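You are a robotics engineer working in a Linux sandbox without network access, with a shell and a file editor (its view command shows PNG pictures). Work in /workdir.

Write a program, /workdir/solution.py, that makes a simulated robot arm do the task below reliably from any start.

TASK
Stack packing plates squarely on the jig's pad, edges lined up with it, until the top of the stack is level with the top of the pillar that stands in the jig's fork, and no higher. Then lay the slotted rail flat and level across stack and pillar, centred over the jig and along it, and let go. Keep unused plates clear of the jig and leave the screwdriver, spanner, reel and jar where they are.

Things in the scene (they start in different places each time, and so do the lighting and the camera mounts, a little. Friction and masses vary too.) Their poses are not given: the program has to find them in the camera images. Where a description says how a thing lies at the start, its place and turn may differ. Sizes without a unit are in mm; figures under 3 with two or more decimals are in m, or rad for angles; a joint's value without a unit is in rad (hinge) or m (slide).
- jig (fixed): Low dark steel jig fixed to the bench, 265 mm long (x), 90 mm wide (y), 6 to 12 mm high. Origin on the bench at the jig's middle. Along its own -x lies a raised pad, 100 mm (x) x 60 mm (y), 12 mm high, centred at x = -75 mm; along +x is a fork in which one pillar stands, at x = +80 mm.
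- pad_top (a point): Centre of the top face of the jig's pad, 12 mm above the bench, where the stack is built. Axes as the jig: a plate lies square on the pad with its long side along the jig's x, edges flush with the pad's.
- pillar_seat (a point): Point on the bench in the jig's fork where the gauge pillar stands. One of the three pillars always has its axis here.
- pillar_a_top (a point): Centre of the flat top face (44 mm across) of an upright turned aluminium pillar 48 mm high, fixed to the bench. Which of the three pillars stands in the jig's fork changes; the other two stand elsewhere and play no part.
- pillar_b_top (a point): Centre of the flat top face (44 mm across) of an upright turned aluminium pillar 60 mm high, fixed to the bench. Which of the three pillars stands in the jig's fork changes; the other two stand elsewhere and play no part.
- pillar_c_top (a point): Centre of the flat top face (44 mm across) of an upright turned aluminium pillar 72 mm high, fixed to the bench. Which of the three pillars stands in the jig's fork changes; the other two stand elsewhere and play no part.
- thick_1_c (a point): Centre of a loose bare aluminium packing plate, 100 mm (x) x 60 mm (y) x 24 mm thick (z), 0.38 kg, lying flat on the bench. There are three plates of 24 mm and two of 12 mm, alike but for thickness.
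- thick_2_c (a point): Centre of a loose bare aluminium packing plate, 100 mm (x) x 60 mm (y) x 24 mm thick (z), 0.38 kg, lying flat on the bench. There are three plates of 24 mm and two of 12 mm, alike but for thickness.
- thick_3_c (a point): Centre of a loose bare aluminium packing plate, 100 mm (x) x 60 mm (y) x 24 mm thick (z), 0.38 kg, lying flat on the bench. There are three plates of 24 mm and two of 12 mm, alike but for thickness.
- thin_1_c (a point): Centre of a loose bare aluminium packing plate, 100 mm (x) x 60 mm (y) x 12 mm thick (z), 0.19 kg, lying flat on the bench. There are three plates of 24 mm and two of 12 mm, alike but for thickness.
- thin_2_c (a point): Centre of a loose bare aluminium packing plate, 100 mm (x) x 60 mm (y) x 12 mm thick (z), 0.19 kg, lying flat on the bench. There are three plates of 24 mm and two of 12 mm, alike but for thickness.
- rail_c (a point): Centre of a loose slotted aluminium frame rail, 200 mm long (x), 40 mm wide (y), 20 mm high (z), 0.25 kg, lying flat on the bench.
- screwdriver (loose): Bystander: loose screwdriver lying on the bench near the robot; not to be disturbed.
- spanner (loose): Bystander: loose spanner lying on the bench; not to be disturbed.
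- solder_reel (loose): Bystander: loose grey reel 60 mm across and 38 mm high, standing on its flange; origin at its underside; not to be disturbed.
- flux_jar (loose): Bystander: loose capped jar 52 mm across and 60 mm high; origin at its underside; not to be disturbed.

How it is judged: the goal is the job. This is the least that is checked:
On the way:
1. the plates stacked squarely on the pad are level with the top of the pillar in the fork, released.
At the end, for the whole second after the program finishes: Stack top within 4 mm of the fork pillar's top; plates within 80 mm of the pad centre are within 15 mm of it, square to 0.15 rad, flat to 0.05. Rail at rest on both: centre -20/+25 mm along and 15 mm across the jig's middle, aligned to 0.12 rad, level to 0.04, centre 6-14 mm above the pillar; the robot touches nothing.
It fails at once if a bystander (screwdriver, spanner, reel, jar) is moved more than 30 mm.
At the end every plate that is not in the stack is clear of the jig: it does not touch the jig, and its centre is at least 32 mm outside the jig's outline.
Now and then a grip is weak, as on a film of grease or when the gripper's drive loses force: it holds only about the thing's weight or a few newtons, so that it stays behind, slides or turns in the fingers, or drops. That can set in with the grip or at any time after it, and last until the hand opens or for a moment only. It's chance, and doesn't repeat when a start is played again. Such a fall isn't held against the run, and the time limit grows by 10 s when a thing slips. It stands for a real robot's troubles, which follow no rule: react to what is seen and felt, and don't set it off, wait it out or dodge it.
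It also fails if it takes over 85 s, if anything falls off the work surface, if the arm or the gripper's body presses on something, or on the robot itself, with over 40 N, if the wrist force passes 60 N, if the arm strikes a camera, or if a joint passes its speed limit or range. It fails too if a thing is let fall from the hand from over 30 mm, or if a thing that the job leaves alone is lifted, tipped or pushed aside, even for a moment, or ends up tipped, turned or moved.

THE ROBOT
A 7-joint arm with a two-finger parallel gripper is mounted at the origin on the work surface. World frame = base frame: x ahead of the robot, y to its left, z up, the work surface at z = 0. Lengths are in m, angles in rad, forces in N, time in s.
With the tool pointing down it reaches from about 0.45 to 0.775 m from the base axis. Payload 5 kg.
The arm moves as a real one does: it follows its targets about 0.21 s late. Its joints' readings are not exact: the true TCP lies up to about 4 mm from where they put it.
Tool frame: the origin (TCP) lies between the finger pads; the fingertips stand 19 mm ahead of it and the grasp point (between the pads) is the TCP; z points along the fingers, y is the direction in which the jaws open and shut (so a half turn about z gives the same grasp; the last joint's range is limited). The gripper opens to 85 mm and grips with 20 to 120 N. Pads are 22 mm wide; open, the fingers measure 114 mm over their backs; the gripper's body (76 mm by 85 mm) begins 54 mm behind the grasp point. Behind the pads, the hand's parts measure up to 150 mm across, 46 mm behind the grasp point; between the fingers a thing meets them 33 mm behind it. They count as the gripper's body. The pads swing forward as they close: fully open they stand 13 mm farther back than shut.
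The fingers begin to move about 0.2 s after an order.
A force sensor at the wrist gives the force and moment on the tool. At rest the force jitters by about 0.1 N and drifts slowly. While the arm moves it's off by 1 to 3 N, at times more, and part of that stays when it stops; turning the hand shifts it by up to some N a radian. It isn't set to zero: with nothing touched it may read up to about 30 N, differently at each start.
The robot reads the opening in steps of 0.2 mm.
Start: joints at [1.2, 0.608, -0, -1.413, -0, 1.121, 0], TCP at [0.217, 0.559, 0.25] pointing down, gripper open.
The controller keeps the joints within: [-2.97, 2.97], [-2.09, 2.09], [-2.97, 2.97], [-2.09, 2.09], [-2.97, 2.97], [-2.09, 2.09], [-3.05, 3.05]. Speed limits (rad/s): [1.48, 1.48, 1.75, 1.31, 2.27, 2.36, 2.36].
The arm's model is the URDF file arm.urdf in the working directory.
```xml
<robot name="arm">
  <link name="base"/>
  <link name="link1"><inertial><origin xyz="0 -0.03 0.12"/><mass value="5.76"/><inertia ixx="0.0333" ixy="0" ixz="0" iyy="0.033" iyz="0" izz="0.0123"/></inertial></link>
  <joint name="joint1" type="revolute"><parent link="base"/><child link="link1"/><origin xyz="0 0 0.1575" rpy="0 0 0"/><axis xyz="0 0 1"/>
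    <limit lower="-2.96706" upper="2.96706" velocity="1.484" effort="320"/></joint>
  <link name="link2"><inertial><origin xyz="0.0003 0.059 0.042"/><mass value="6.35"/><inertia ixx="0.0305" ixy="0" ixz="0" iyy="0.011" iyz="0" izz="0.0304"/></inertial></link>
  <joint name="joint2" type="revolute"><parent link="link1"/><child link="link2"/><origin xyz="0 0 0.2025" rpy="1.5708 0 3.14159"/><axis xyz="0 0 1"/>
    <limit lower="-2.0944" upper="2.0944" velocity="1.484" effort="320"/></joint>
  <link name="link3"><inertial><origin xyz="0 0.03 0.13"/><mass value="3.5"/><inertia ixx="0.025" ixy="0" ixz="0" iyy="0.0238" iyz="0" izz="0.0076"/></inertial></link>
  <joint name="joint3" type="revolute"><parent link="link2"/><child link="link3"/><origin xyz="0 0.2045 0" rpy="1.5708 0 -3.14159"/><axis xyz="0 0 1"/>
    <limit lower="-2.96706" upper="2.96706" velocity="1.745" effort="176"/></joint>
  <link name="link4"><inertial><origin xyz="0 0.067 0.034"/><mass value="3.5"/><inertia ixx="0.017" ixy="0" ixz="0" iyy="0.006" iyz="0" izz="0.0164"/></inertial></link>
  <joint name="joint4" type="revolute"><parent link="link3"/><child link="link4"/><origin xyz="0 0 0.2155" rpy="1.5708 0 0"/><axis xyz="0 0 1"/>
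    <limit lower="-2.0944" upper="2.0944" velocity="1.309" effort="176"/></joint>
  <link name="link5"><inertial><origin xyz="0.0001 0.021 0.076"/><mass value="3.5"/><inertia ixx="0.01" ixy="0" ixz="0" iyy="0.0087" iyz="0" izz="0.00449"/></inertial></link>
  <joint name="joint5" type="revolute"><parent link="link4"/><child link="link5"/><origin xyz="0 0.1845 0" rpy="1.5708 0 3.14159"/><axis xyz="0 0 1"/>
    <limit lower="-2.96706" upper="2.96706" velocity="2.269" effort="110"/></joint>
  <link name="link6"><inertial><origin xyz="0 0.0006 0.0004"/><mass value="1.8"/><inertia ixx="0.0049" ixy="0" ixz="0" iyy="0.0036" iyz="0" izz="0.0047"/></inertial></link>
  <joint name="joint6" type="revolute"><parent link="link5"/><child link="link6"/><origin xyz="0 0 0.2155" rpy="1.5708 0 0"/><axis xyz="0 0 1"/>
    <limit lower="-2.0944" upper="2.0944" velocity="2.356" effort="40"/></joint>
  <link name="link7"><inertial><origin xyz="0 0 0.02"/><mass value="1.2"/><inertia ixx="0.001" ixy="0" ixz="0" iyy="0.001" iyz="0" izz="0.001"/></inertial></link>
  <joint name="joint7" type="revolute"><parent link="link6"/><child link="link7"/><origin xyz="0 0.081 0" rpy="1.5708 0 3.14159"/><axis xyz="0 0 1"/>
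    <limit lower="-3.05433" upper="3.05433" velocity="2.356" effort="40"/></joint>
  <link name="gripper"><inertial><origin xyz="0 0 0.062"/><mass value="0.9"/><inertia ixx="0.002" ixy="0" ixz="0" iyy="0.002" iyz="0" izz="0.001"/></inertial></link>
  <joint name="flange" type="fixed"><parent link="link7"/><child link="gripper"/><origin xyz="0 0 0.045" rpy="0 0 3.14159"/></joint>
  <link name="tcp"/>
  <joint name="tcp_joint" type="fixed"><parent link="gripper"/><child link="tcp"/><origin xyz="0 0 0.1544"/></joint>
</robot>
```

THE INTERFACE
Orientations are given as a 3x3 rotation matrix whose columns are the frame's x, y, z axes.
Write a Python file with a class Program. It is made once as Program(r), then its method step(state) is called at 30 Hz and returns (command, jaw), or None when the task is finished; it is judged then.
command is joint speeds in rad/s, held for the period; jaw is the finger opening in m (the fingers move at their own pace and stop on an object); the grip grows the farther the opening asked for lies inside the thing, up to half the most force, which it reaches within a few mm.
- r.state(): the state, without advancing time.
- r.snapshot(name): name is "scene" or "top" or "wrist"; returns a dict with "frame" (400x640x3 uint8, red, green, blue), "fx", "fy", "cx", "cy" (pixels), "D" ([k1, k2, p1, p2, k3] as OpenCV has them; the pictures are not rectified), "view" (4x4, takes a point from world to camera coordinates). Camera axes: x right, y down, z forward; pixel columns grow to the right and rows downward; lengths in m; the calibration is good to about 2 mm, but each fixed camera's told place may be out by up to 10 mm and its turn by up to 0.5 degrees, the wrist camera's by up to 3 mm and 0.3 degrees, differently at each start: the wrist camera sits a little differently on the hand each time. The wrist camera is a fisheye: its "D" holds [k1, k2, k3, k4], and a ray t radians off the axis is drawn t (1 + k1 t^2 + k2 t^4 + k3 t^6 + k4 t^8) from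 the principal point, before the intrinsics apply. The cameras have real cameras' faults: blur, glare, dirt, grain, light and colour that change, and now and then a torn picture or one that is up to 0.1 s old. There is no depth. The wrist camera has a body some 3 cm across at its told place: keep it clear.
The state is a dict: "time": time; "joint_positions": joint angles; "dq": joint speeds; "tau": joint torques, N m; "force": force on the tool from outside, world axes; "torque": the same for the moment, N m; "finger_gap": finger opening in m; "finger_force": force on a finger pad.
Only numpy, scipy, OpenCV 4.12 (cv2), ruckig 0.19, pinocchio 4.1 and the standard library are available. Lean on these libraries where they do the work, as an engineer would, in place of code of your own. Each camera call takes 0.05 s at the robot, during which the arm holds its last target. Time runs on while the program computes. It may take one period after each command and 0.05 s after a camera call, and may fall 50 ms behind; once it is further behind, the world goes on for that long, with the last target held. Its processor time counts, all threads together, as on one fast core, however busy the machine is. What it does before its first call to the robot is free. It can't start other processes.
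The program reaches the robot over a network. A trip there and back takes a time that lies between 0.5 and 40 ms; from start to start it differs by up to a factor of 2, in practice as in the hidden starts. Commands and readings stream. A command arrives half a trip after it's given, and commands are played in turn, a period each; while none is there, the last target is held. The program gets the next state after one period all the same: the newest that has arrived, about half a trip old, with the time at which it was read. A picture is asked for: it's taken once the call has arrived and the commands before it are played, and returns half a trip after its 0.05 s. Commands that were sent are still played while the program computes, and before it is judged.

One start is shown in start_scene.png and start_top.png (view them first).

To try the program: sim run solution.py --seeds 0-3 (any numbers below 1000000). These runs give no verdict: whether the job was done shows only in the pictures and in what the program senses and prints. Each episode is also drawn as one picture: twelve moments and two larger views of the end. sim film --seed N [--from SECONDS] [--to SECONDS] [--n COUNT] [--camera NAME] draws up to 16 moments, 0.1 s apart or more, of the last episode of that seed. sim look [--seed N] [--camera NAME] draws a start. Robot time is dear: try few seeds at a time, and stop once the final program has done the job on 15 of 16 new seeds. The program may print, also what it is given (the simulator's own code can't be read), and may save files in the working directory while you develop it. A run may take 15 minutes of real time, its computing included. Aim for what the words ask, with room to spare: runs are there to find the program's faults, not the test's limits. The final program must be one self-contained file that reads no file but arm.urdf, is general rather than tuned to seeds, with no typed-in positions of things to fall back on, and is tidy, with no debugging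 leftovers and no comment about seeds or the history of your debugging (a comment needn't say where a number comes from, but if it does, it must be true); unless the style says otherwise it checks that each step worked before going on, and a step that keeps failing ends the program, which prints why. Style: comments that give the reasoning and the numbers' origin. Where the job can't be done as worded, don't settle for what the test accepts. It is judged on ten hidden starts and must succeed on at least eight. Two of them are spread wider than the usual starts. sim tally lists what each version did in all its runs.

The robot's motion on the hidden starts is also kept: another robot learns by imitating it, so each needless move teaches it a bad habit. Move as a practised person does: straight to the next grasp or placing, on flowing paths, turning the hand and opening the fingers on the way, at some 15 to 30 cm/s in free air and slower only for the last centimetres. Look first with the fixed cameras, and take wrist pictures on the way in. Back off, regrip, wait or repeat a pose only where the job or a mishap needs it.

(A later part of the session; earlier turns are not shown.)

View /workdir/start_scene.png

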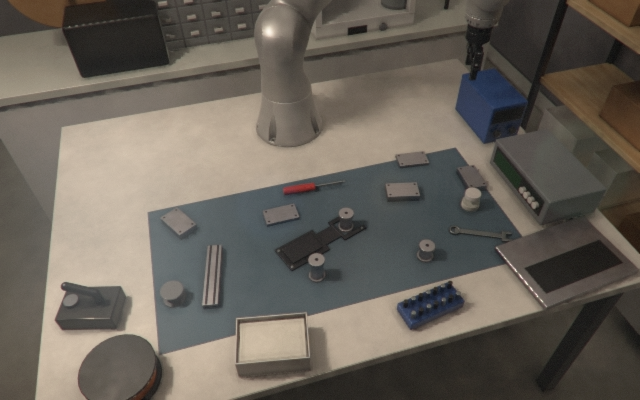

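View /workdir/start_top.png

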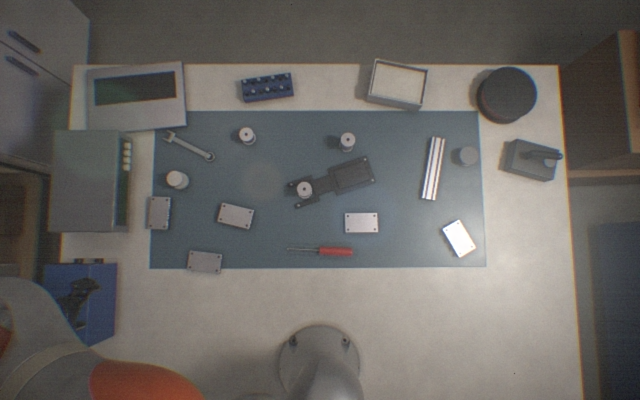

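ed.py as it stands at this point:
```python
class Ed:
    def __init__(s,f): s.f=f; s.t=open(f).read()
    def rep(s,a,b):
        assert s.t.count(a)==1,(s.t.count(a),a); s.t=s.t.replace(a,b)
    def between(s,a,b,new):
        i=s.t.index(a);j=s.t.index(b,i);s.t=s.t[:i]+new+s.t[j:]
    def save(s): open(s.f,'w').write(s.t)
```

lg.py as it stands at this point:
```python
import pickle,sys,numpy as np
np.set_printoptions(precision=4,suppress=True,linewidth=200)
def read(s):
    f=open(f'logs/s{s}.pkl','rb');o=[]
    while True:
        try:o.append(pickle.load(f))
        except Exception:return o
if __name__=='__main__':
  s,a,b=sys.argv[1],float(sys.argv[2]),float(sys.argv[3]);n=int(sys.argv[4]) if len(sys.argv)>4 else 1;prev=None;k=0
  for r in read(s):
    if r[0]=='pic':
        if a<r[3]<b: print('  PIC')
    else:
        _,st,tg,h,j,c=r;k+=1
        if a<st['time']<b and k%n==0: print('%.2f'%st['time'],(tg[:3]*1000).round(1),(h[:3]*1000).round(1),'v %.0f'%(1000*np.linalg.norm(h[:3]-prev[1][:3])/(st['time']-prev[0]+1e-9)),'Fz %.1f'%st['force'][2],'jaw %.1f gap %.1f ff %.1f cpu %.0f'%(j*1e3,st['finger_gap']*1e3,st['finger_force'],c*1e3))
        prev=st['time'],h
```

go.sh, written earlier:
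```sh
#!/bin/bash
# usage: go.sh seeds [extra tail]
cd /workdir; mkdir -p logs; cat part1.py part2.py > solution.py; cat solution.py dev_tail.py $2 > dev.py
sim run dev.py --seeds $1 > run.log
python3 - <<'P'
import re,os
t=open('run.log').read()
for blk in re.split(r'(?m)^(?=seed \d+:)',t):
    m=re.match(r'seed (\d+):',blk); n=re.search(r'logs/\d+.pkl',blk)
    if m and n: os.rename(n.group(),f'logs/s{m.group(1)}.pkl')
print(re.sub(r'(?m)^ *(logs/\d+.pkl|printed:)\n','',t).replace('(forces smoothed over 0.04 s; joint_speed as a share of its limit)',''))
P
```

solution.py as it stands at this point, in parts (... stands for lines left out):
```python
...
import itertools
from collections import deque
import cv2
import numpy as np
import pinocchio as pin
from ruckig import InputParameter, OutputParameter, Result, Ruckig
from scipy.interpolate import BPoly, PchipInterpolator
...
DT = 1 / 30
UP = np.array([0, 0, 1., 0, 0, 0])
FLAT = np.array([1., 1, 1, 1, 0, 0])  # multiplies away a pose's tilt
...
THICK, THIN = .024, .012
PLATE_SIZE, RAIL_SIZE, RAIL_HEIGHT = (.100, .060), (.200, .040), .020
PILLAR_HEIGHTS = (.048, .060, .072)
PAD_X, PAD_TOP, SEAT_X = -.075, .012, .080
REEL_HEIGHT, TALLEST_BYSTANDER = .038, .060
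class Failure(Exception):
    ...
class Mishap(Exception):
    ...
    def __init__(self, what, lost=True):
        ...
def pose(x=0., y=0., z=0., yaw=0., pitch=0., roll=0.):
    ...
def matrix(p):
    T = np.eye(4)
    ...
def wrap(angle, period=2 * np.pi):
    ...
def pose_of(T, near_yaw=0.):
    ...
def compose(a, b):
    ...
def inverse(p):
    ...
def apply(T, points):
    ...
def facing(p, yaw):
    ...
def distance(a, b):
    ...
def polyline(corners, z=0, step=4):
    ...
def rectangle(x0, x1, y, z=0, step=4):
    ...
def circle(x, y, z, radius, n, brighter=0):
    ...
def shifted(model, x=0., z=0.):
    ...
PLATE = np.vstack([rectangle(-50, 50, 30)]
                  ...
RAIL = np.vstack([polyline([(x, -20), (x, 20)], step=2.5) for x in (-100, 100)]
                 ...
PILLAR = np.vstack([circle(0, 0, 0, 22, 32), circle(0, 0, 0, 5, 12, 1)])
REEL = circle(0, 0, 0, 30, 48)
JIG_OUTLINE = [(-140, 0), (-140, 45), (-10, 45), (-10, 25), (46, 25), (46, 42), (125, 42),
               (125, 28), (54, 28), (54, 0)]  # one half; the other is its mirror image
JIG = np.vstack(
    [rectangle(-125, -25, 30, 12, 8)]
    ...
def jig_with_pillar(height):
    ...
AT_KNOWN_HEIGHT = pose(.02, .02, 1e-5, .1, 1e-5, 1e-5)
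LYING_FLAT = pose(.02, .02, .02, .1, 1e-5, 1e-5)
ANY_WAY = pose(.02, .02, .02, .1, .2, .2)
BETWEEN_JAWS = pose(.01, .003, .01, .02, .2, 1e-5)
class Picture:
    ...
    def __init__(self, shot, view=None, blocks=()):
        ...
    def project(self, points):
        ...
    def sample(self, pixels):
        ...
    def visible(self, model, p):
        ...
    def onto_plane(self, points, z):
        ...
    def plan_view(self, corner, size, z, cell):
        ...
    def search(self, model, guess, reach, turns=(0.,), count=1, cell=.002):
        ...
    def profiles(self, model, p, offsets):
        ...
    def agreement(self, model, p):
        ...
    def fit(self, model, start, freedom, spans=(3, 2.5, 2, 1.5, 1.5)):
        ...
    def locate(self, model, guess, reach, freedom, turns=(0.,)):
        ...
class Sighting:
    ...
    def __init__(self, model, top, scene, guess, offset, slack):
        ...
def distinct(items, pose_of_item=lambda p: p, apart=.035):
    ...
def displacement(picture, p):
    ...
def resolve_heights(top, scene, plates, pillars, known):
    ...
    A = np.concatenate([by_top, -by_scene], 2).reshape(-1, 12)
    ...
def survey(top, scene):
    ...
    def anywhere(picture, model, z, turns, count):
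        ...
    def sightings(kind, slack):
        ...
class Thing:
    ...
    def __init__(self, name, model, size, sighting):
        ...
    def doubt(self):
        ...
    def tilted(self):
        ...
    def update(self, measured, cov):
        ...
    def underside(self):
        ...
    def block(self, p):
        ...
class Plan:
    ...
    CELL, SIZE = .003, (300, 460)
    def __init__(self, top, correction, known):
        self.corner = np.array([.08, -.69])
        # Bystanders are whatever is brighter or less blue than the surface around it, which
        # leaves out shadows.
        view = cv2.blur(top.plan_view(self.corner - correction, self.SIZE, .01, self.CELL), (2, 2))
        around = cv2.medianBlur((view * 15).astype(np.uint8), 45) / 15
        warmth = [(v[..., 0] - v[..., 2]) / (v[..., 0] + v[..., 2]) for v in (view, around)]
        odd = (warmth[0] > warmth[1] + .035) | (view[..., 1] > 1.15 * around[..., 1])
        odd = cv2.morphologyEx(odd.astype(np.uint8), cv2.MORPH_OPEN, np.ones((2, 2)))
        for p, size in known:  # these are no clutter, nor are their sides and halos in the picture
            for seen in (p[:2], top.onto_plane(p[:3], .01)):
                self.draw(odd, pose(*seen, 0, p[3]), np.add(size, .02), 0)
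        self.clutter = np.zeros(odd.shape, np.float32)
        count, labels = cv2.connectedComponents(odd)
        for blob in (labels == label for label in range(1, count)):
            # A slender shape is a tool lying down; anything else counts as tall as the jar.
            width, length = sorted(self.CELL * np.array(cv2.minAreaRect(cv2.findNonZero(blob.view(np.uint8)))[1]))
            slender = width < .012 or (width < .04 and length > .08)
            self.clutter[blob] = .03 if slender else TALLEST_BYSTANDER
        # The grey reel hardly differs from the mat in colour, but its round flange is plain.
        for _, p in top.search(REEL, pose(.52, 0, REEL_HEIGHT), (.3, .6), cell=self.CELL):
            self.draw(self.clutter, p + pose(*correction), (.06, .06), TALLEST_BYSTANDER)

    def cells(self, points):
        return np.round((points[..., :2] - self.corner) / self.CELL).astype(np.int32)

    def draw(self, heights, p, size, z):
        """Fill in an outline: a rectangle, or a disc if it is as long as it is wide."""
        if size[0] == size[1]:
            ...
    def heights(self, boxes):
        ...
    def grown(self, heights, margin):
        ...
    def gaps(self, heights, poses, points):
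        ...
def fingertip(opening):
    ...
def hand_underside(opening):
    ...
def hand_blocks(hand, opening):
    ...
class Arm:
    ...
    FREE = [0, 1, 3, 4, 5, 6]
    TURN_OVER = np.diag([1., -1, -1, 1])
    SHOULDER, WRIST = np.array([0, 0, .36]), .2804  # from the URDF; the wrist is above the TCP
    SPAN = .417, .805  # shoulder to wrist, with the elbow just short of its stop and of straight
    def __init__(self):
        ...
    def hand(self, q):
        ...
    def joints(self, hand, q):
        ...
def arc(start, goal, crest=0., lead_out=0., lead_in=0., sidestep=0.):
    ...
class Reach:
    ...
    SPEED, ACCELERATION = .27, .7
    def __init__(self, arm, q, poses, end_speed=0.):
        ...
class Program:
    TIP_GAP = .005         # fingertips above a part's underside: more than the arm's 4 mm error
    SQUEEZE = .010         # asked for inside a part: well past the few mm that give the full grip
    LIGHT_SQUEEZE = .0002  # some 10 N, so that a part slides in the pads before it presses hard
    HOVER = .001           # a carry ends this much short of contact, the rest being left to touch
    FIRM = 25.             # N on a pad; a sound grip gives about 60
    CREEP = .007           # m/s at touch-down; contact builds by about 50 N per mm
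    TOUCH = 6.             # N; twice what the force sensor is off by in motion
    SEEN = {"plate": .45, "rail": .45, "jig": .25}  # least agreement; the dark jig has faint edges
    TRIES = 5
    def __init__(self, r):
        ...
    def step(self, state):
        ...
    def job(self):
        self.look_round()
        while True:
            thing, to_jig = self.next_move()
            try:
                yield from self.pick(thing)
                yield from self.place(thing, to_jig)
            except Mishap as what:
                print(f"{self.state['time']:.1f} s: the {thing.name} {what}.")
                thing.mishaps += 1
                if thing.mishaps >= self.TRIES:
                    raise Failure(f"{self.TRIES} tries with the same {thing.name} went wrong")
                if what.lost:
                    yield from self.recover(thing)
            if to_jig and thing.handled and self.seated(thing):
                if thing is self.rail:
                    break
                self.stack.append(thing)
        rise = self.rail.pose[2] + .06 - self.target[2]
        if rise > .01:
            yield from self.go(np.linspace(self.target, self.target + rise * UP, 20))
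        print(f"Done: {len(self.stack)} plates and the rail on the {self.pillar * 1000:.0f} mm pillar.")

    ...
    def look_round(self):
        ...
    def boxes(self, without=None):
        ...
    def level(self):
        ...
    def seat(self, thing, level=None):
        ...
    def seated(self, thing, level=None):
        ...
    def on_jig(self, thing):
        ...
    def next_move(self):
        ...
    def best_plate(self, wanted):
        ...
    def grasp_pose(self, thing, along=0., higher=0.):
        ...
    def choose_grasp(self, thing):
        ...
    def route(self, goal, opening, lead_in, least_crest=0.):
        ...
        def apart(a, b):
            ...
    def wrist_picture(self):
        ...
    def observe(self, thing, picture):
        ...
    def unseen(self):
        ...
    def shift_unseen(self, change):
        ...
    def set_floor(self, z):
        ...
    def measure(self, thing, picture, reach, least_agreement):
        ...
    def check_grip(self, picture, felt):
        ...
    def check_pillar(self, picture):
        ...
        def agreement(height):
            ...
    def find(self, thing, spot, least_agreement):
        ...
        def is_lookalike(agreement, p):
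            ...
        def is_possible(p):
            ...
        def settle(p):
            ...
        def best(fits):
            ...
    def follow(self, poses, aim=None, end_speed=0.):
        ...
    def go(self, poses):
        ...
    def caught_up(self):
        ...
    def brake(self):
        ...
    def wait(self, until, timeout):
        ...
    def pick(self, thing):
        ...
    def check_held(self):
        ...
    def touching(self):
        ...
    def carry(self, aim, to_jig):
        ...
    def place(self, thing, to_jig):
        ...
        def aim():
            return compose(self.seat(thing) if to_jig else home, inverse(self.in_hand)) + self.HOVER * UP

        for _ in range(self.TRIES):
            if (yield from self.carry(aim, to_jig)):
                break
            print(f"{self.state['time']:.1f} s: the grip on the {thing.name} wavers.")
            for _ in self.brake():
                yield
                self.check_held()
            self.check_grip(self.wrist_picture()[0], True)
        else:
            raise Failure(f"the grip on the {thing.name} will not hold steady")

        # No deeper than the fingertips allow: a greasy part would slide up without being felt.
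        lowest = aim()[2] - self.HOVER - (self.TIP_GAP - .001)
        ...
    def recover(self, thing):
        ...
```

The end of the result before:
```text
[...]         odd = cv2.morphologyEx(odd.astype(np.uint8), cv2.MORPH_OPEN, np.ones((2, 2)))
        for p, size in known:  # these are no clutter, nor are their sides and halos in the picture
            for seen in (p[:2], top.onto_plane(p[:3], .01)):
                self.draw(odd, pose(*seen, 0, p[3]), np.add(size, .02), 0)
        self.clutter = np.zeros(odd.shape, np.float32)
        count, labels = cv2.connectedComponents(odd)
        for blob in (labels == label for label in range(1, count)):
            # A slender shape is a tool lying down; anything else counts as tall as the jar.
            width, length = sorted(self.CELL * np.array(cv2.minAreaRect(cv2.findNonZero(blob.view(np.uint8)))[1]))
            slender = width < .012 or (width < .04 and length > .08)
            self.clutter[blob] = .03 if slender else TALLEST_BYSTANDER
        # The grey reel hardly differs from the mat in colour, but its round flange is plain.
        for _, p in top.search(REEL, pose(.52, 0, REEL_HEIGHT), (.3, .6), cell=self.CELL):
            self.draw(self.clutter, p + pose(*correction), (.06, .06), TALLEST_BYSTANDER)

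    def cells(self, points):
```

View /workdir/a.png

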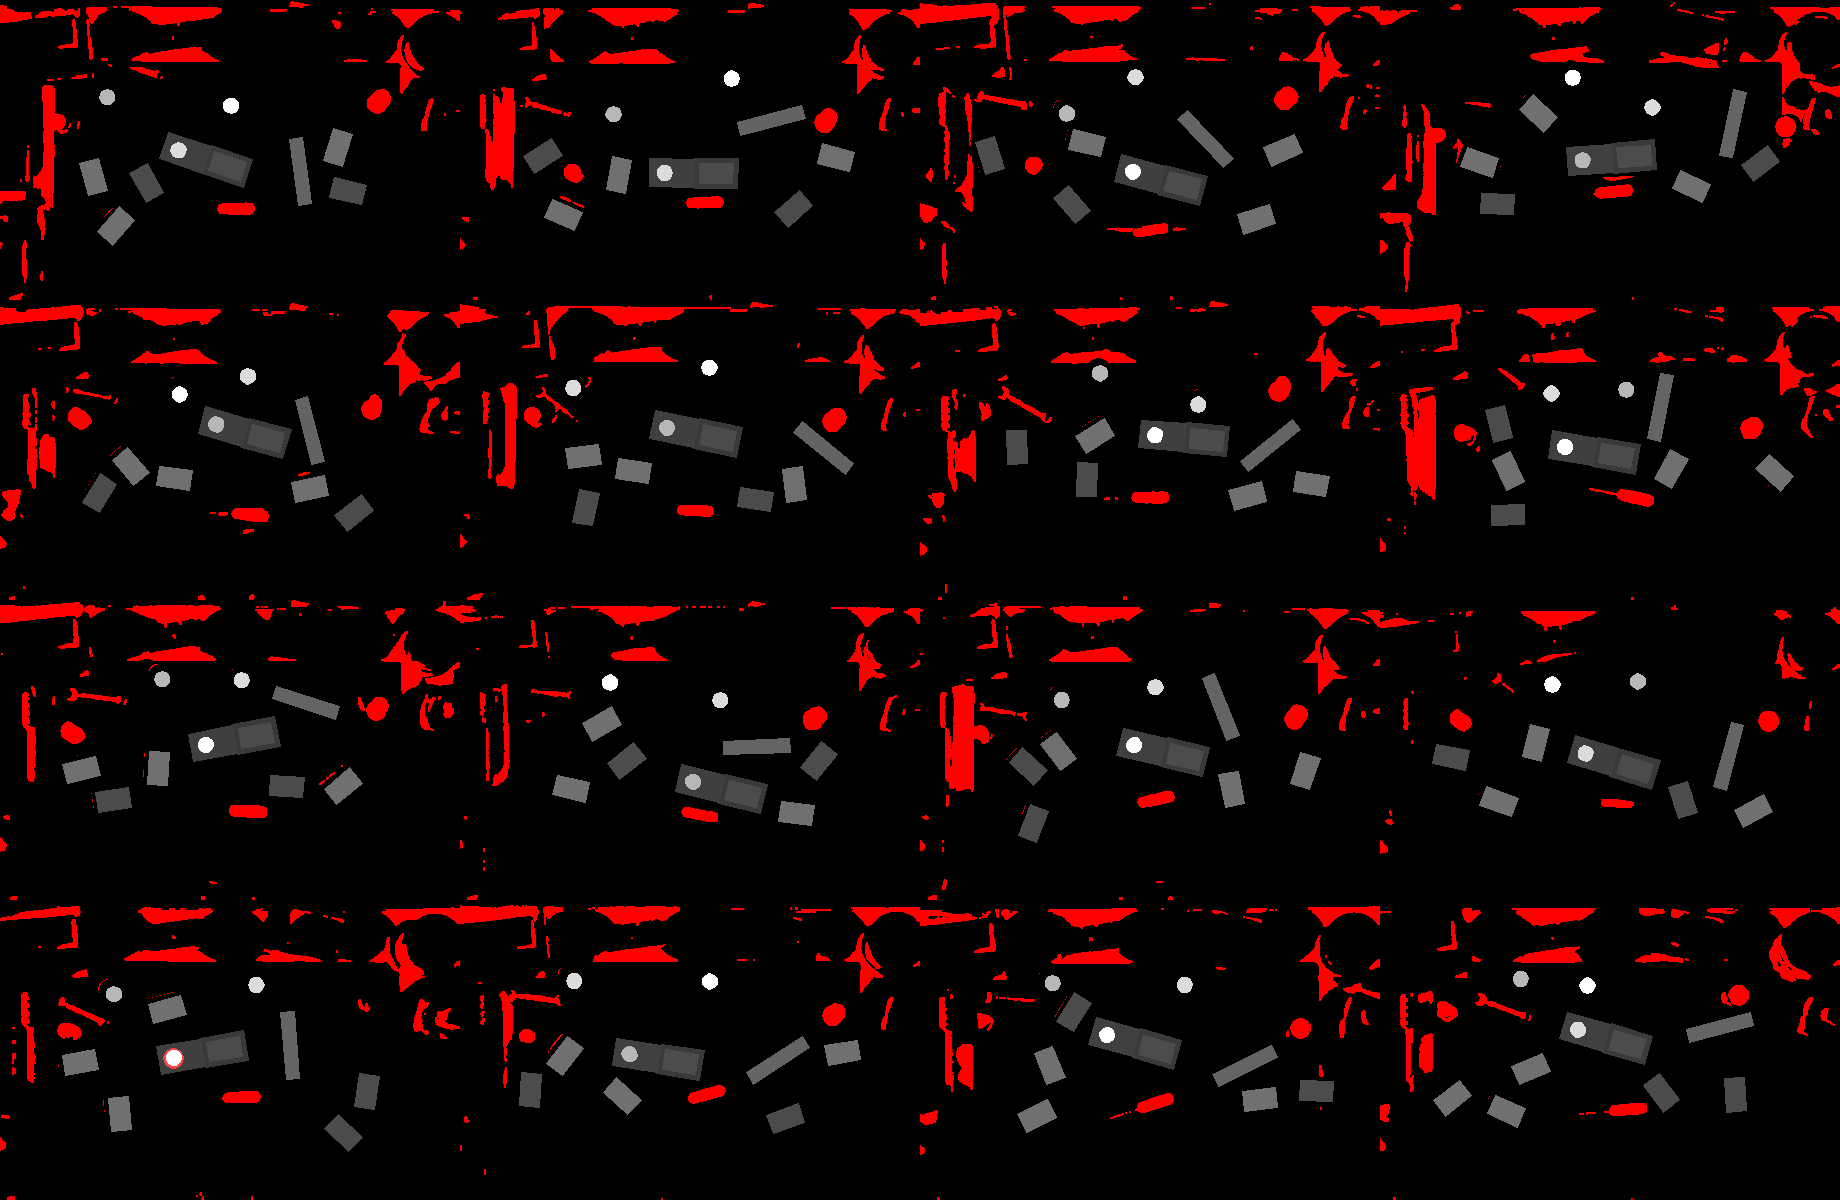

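```bash
cd /workdir; cat > e2.py <<'EOF'
from ed import Ed
e=Ed('part2.py')
e.between("        count, labels = cv2.conn","    def cells(",'''        for outline in cv2.findContours(odd, cv2.RETR_EXTERNAL, cv2.CHAIN_APPROX_SIMPLE)[0]:
            # A slender shape is a tool lying down; anything else counts as tall as the jar.
            width, length = sorted(self.CELL * np.array(cv2.minAreaRect(outline)[1]))
            slender = width < .012 or (width < .04 and length > .08)
            cv2.fillPoly(self.clutter, [outline], .03 if slender else TALLEST_BYSTANDER)
        self.clutter *= odd
        # The grey reel hardly differs from the mat in colour, but its round flange is plain.
        discs = [p + pose(*correction) for _, p in
                 top.search(REEL, pose(.52, 0, REEL_HEIGHT), (.3, .6), count=4, cell=self.CELL)]
        for p in [p for p in discs if min(distance(p, other) for other, _ in known) > .04][:1]:
            self.draw(self.clutter, p, (.06, .06), TALLEST_BYSTANDER)

''')
e.rep('''        print(f"Done: {len(self.stack)} plates and the rail on the {self.pillar * 1000:.0f} mm pillar.")
''','''        plates = " + ".join(f"{plate.height * 1000:.0f}" for plate in self.stack)
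        off = max(distance(thing.pose, self.seat(thing)) for thing in self.stack + [self.rail])
        print(f"Done: {plates} mm of plates for the {self.pillar * 1000:.0f} mm pillar, and the rail; "
              f"all seen within {off * 1000:.1f} mm of their places.")
''')
e.save()
EOF
python3 e2.py; ./go.sh 102 | grep -v "hidden\| held ";  (cat inj.py; echo "DROPS = {2: .19, 'rail': .09}") > i1.py; ./go.sh 26-28 i1.py | grep -v "hidden\| held \|cpu"
```

```text
seed 102: ran (27.97 s, 0.73 s of it while the program computed)
  peaks : {'wrist_N': 38.39, 'joint_speed': 0.65}
    0.00 pillar 0.072 jig [ 0.4567 -0.1169  1.331 ] [(0.012, 0.32, -0.28), (0.024, 0.49, 0.38), (0.024, 0.37, 0.26), (0.012, 0.47, -0.51), (0.024, 0.35, 0.4)]
    0.00 pick plate 0.024 [0.35 0.4  1.67] open 0.08 cost 0.00
    2.43  obs plate True 0.86 meas [ 2.  -2.  -4.4  3. ] doubt 1.3 z 0.115
    7.78  placed err [-0.3  0.3 -0.8 -1.4] touch dz -0.8 Fmax 24
    7.78 pick plate 0.024 [0.37 0.25 2.3 ] open 0.08 cost 0.00
    14.67  placed err [-0.1 -1.  -0.7  7.8] touch dz -0.6 Fmax 24
    14.67 pick plate 0.012 [ 0.32 -0.29 -0.8 ] open 0.08 cost 0.00
    20.23  placed err [-0.6 -0.2 -0.6  7.5] touch dz -0.8 Fmax 17
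    20.23 pick rail 0.02 [ 0.47 -0.39  0.64] open 0.06 cost 0.00
    25.67  placed err [ 0.1 -0.2 -1.   3.6] touch dz -1.2 Fmax 22
    Done: 24 + 24 + 12 mm of plates for the 72 mm pillar, and the rail; all seen within 1.0 mm of their places.
seed 102 drawn, picture: /workdir/pics/film_88_102.png
1 run

seed 26: ran (27.36 s, 1.05 s of it while the program computed)
  peaks : {'wrist_N': 20.77, 'joint_speed': 0.65}
    0.00 pillar 0.06 jig [ 0.5465 -0.0204  1.6988] [(0.012, 0.47, 0.19), (0.024, 0.53, 0.34), (0.024, 0.53, -0.46), (0.024, 0.44, -0.36), (0.012, 0.33, 0.36)]
    0.00 pick plate 0.024 [0.53 0.34 2.26] open 0.074 cost 0.23
    2.99  obs plate True 0.87 meas [ 3.7 -0.  -1.3  8.1] doubt 1.6 z 0.102
    7.64  placed err [ 0.   1.1  0.7 -6.6] touch dz -1.3 Fmax 23
    7.64 pick plate 0.024 [ 0.44 -0.37  0.91] open 0.08 cost 0.00
    10.8 s: the grip on the plate wavers.
    11.0 s: the plate has shifted in the fingers.
    11.00   in hand [ -1.7  -0.1 -17.4  -5.4  -4.5  -1.1] 0.92
    11.1 s: the plate has slipped from the fingers.
    11.57  find True [ 0.4363 -0.3698  0.0236  0.9022  0.      0.    ] spot [ 0.4376 -0.3683  0.0467] hand [ 0.4376 -0.368   0.0542  0.9068]
    11.57 pick plate 0.024 [ 0.44 -0.37  0.9 ] open 0.08 cost 0.00
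    15.64  placed err [ 0.3 -0.5  0.8  6.4] touch dz -0.2 Fmax 24
    15.64 pick rail 0.02 [ 0.53 -0.24 -0.42] open 0.06 cost 0.00
    19.73 INJECT [ 0.5505 -0.1153  0.1147]
    20.0 s: the grip on the rail wavers.
    20.4 s: the rail has slipped from the fingers.
    20.81  find False [ 0.5317 -0.2351  0.02   -0.4165  0.     -0.    ] spot [ 0.5483 -0.0311  0.1188] hand [ 0.548  -0.0291  0.1225  1.7164]
    21.69  find True [ 0.5522 -0.0574  0.08    1.4205 -0.      0.    ] spot [ 0.5483 -0.0311  0.1188] hand [ 0.5483 -0.0307  0.1481  1.7164]
    21.69 pick rail 0.02 [ 0.55 -0.06  1.42] open 0.06 cost 0.00
    25.02  placed err [-0.4 -0.1  0.8 -1.4] touch dz 0.2 Fmax 18
    Done: 24 + 24 mm of plates for the 60 mm pillar, and the rail; all seen within 1.3 mm of their places.
seed 27: ran (31.46 s, 0.78 s of it while the program computed)
  peaks : {'wrist_N': 27.59, 'joint_speed': 0.57}
    0.00 pillar 0.048 jig [0.6126 0.1313 1.3297] [(0.024, 0.56, -0.29), (0.024, 0.4, -0.17), (0.024, 0.46, 0.24), (0.012, 0.33, 0.28), (0.012, 0.47, 0.43)]
    0.00 pick plate 0.012 [0.47 0.43 1.16] open 0.08 cost 0.00
    3.9 s: the grip on the plate wavers.
    4.2 s: the plate has shifted in the fingers.
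    4.15   in hand [  0.3  -3.5 -20.2   4.   -2.8  -0. ] 0.92
    4.2 s: the plate has slipped from the fingers.
    4.72  find True [ 0.4706  0.4201  0.0105  1.1454 -0.     -0.    ] spot [0.4675 0.4213 0.0347] hand [0.4675 0.4213 0.0406 1.1463]
    4.72 pick plate 0.012 [0.47 0.42 1.15] open 0.08 cost 0.00
    7.29 INJECT [0.5644 0.2316 0.0902]
    7.6 s: the grip on the plate wavers.
    8.0 s: the plate has slipped from the fingers.
    8.42  find True [ 0.565   0.1411  0.016   1.1354 -0.0084 -0.194 ] spot [0.5898 0.0732 0.0888] hand [0.5901 0.0606 0.0927 1.3224]
    8.42 pick plate 0.012 [0.56 0.14 1.14] open 0.07 cost 0.31
    12.64  placed err [-0.5  0.1  0.6 -2.6] touch dz -1.0 Fmax 12
    12.64 pick plate 0.024 [0.46 0.24 1.48] open 0.08 cost 0.00
    15.4 s: the grip on the plate wavers.
    15.7 s: the plate has shifted in the fingers.
    15.67   in hand [  0.3  -2.9 -13.2   2.6   7.4   0.7] 0.92
    15.8 s: the plate has slipped from the fingers.
    16.30  find True [ 0.4647  0.2377  0.0219  1.4786 -0.      0.    ] spot [0.4603 0.2377 0.0424] hand [0.4602 0.2376 0.0532 1.4761]
    16.30 pick plate 0.024 [0.46 0.24 1.48] open 0.08 cost 0.00
    20.23  placed err [ 0.1  0.  -0.1  0. ] touch dz -1.1 Fmax 25
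    20.23 pick rail 0.02 [ 0.65 -0.21  1.95] open 0.06 cost 0.00
    24.55 INJECT [0.6375 0.0383 0.1151]
    24.8 s: the grip on the rail wavers.
    25.0 s: the rail has shifted in the fingers.
    25.01   in hand [-11.4  -7.2 -37.8  16.7  88.2   0.3] 0.84
    25.1 s: the rail has shifted in the fingers.
    25.11   in hand [ -3.  -10.8 -44.   35.3  26.6  -3.1] 0.72
    25.2 s: the rail has slipped from the fingers.
    25.64  find True [ 0.6179  0.1078  0.0662  1.3625  0.     -0.    ] spot [0.6102 0.1301 0.1121] hand [0.6091 0.1325 0.1164 1.3107]
    25.64 pick rail 0.02 [0.62 0.11 1.36] open 0.06 cost 0.00
    29.11  placed err [ 0.  -0.2 -0.5  0.1] touch dz -0.8 Fmax 20
    Done: 12 + 24 mm of plates for the 48 mm pillar, and the rail; all seen within 0.7 mm of their places.
seed 28: ran (30.32 s, 0.9 s of it while the program computed)
  peaks : {'wrist_N': 21.48, 'joint_speed': 0.63}
    0.00 pillar 0.072 jig [ 0.5357 -0.0017  1.2788] [(0.012, 0.52, 0.3), (0.024, 0.49, -0.23), (0.024, 0.41, 0.32), (0.024, 0.38, 0.19), (0.012, 0.41, -0.5)]
    0.00 pick plate 0.024 [0.41 0.32 1.69] open 0.08 cost 0.00
    2.62  obs plate True 0.88 meas [ 4.1 -3.9 -3.8  6.1] doubt 1.5 z 0.107
    5.92  obs jig True 0.49 meas [ 0.3 -3.5 -1.6 -7.5] doubt 1.3 z 0.086
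    7.11  placed err [ 0.6 -0.1  0.1  0.6] touch dz -0.7 Fmax 22
    7.11 pick plate 0.024 [ 0.5  -0.24  1.66] open 0.08 cost 0.00
    9.47 INJECT [ 0.4928 -0.2412  0.0172]
    9.8 s: the grip on the plate wavers.
    10.0 s: the plate has shifted in the fingers.
    10.00   in hand [ -1.1   0.1 -17.3   3.2   0.    1.7] 0.88
    12.32  placed err [ 0.   0.2  0.3 -3.6] touch dz -0.9 Fmax 6
    12.32 pick plate 0.012 [ 0.41 -0.51  1.68] open 0.08 cost 0.00
    19.01  placed err [-0.1 -0.1  0.5  4.4] touch dz -0.5 Fmax 12
    19.01 pick rail 0.02 [ 0.66 -0.22  2.37] open 0.06 cost 0.00
    22.83 INJECT [ 0.592  -0.0781  0.1245]
    23.1 s: the grip on the rail wavers.
    23.3 s: the rail has shifted in the fingers.
    23.29   in hand [ -7.4  -6.1 -27.6  70.2 145.9   1.5] 0.63
    23.4 s: the rail has shifted in the fingers.
    23.38   in hand [-11.5  -6.  -38.3 100.5  97.9   8.7] 0.53
    23.5 s: the rail has slipped from the fingers.
    23.92  find False [ 0.6594 -0.2189  0.0176  2.342   0.     -0.    ] spot [ 0.537  -0.008   0.1273] hand [ 0.5352 -0.0065  0.1321  1.2184]
    24.90  find True [ 0.5537 -0.0262  0.0901  1.3763  0.      0.    ] spot [ 0.537  -0.008   0.1273] hand [ 0.5367 -0.0077  0.1604  1.2173]
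    24.90 pick rail 0.02 [ 0.55 -0.03  1.38] open 0.06 cost 0.00
    28.02  placed err [-0.2 -0.1  0.8  0.1] touch dz -0.1 Fmax 18
    Done: 24 + 24 + 12 mm of plates for the 72 mm pillar, and the rail; all seen within 0.5 mm of their places.
seed 26 drawn, picture: /workdir/pics/film_91_26.png
seed 27 drawn, picture: /workdir/pics/film_91_27.png
seed 28 drawn, picture: /workdir/pics/film_91_28.png
3 run
```

```bash
cd /workdir; cat > e3.py <<'EOF'
from ed import Ed
e=Ed('part2.py')
e.rep('''            self.check_grip(self.wrist_picture()[0], True)
''','''            self.check_grip(self.wrist_picture()[0], True)
            purchase = fingertip(width) + self.in_hand[2] - self.floor / 2
            raised = self.target[2] + self.in_hand[2] - thing.pose[2]
            if purchase < .003 and raised < .015 and distance(self.target, thing.pose) < .03:
                raise Mishap("has slid to the fingertips while barely lifted")
''')
e.save()
EOF
python3 e3.py; cat part1.py part2.py > solution.py; awk 'length>120{print FILENAME":"FNR": "length}' solution.py; sed -n 1,330p solution.py | sed -n '/^class Sighting/,$p' | head -120; sim run solution.py --seeds 500-507 | sed 's/(forces smoothed.*limit)//'
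```

```text
solution.py:1080: 124
class Sighting:
    """One thing as each fixed camera places it, on the assumption that it has a middling height.

    guess is in the top camera's terms, offset is how the scene camera's differ, and slack is
    how far the thing's unknown height may part the two beyond that.
    """

    def __init__(self, model, top, scene, guess, offset, slack):
        self.in_top, self.pose, _ = top.locate(model, guess, slack, AT_KNOWN_HEIGHT)
        self.in_scene, self.scene_pose, _ = scene.locate(model, self.pose + offset, slack, AT_KNOWN_HEIGHT)
        # Something else that only looks like it is mostly not at this height, so the views part.
        self.score = self.in_top + self.in_scene - 30 * max(0, distance(self.pose + offset, self.scene_pose) - slack)
        self.height = guess[2]


def distinct(items, pose_of_item=lambda p: p, apart=.035):
    """Drop those that repeat an earlier one."""
    kept = []
    for item in items:
        if all(distance(pose_of_item(item), pose_of_item(k)) > apart for k in kept):
            kept.append(item)
    return kept


def displacement(picture, p):
    """How a thing's apparent (x, y) must be corrected per unit of its own height (2), and per
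seed 500: ran (20.94 s, 0.79 s of it while the program computed)
  peaks : {'wrist_N': 32.63, 'joint_speed': 0.45}
  printed:
    Done: 24 + 24 mm of plates for the 60 mm pillar, and the rail; all seen within 0.6 mm of their places.
seed 501: ran (20.42 s, 0.78 s of it while the program computed)
  peaks : {'wrist_N': 24.41, 'joint_speed': 0.64}
  printed:
    Done: 24 + 24 mm of plates for the 60 mm pillar, and the rail; all seen within 0.4 mm of their places.
seed 502: ran (23.34 s, 0.76 s of it while the program computed)
  peaks : {'wrist_N': 33.24, 'joint_speed': 0.38}
  printed:
    4.6 s: the grip on the plate wavers.
    4.8 s: the plate has slipped from the fingers.
    Done: 24 + 12 mm of plates for the 48 mm pillar, and the rail; all seen within 0.6 mm of their places.
seed 503: ran (26.83 s, 0.72 s of it while the program computed)
  peaks : {'wrist_N': 40.15, 'joint_speed': 0.64}
  printed:
    Done: 24 + 12 + 24 mm of plates for the 72 mm pillar, and the rail; all seen within 1.3 mm of their places.
seed 504: ran (20.99 s, 0.72 s of it while the program computed)
  peaks : {'wrist_N': 32.99, 'joint_speed': 0.62}
  printed:
    Done: 24 + 12 mm of plates for the 48 mm pillar, and the rail; all seen within 0.7 mm of their places.
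seed 505: ran (19.87 s, 0.78 s of it while the program computed)
  peaks : {'wrist_N': 39.16, 'joint_speed': 0.64}
  printed:
    Done: 24 + 12 mm of plates for the 48 mm pillar, and the rail; all seen within 0.9 mm of their places.
seed 506: ran (20.17 s, 0.61 s of it while the program computed)
  peaks : {'wrist_N': 24.79, 'joint_speed': 0.5}
  printed:
    Done: 12 + 24 mm of plates for the 48 mm pillar, and the rail; all seen within 0.8 mm of their places.
seed 507: ran (20.57 s, 1.02 s of it while the program computed)
  peaks : {'wrist_N': 26.76, 'joint_speed': 0.64}
  printed:
    Done: 24 + 24 mm of plates for the 60 mm pillar, and the rail; all seen within 0.9 mm of their places.
seed 500 drawn, picture: /workdir/pics/film_99_500.png
seed 501 drawn, picture: /workdir/pics/film_99_501.png
seed 502 drawn, picture: /workdir/pics/film_99_502.png
seed 503 drawn, picture: /workdir/pics/film_99_503.png
seed 504 drawn, picture: /workdir/pics/film_99_504.png
seed 505 drawn, picture: /workdir/pics/film_99_505.png
seed 506 drawn, picture: /workdir/pics/film_99_506.png
seed 507 drawn, picture: /workdir/pics/film_99_507.png
8 run
```

```bash
cd /workdir; cat > ends.py <<'E'
import sys,glob,cv2,numpy as np
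ims=[]
for s in sys.argv[1:]:
    f=max(glob.glob(f'pics/film_*_{s}.png'),key=lambda f:int(f.split('_')[1]));im=cv2.imread(f)
    a=cv2.resize(im[450+50:450+190,900+70:900+250],(480,373),interpolation=cv2.INTER_CUBIC)
    b=cv2.resize(im[675+120:675+320,240:380],(261,373),interpolation=cv2.INTER_CUBIC)
    o=np.hstack([a[:,60:420],b]);cv2.putText(o,s,(5,20),0,.7,(0,0,255),2);ims.append(o)
while len(ims)%3: ims.append(ims[0]*0)
cv2.imwrite('a.png',np.vstack([np.hstack(ims[i:i+3]) for i in range(0,len(ims),3)]))
E
python3 ends.py 500 501 502 503 504 505 506 507; python3 - <<'E'
from lg import read
import numpy as np
for s in (102,17,2,16,7,22,121):
    S=[r for r in read(s) if r[0]=='st'];F=np.array([r[1]['force'] for r in S]);n=np.linalg.norm(F-F[0],axis=1);i=n.argmax()
    print(s,[('%.2f'%S[k][1]['time'],(F[k]-F[0]).round().tolist(),round(S[k][1]['finger_gap']*1e3,1),round(S[k][4]*1e3),round(S[k][3][2]*1e3,1)) for k in (i-1,i,i+1,i+3)])
E
```

View /workdir/a.png

```text
102 [('11.13', [0.0, 0.0, 0.0], 63.8, 50, np.float64(17.3)), ('11.17', [-3.0, -0.0, 73.0], 59.4, 50, np.float64(17.2)), ('11.27', [-4.0, -3.0, 30.0], 59.0, 50, np.float64(17.4)), ('11.33', [-4.0, -2.0, 26.0], 59.0, 50, np.float64(17.4))]
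17 [('3.67', [0.0, -0.0, 0.0], 64.0, 50, np.float64(19.1)), ('3.70', [-5.0, -4.0, 60.0], 59.2, 50, np.float64(19.1)), ('3.80', [-2.0, -2.0, 22.0], 58.9, 50, np.float64(19.3)), ('3.87', [-1.0, -2.0, 18.0], 58.9, 50, np.float64(19.3))]
2 [('9.39', [0.0, -0.0, 0.0], 63.8, 50, np.float64(17.8)), ('9.43', [-3.0, 3.0, 66.0], 59.4, 50, np.float64(17.7)), ('9.52', [-3.0, 3.0, 28.0], 59.0, 50, np.float64(17.9)), ('9.58', [-3.0, 2.0, 23.0], 59.0, 50, np.float64(17.9))]
16 [('9.64', [1.0, -0.0, 2.0], 64.0, 50, np.float64(18.8)), ('9.68', [-4.0, 3.0, 77.0], 59.4, 50, np.float64(18.8)), ('9.78', [-6.0, 3.0, 34.0], 59.0, 50, np.float64(19.0)), ('9.84', [-5.0, 3.0, 29.0], 59.0, 50, np.float64(19.0))]
7 [('14.97', [0.0, -1.0, 0.0], 63.8, 50, np.float64(18.6)), ('15.01', [-9.0, -5.0, 69.0], 59.4, 50, np.float64(18.6)), ('15.11', [-2.0, -2.0, 19.0], 58.9, 50, np.float64(18.9)), ('15.18', [-2.0, -1.0, 16.0], 58.9, 50, np.float64(18.9))]
22 [('3.99', [0.0, 0.0, 0.0], 64.0, 50, np.float64(18.5)), ('4.03', [-10.0, 3.0, 73.0], 59.4, 50, np.float64(18.5)), ('4.12', [-5.0, -2.0, 31.0], 59.0, 50, np.float64(18.7)), ('4.19', [-4.0, -2.0, 27.0], 59.0, 50, np.float64(18.7))]
121 [('21.18', [-0.0, -0.0, -0.0], 43.3, 30, np.float64(22.3)), ('21.21', [-9.0, 3.0, 49.0], 38.9, 30, np.float64(22.3)), ('21.31', [-3.0, 0.0, 19.0], 38.7, 30, np.float64(22.5)), ('21.38', [-3.0, 0.0, 18.0], 38.7, 30, np.float64(22.5))]
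```

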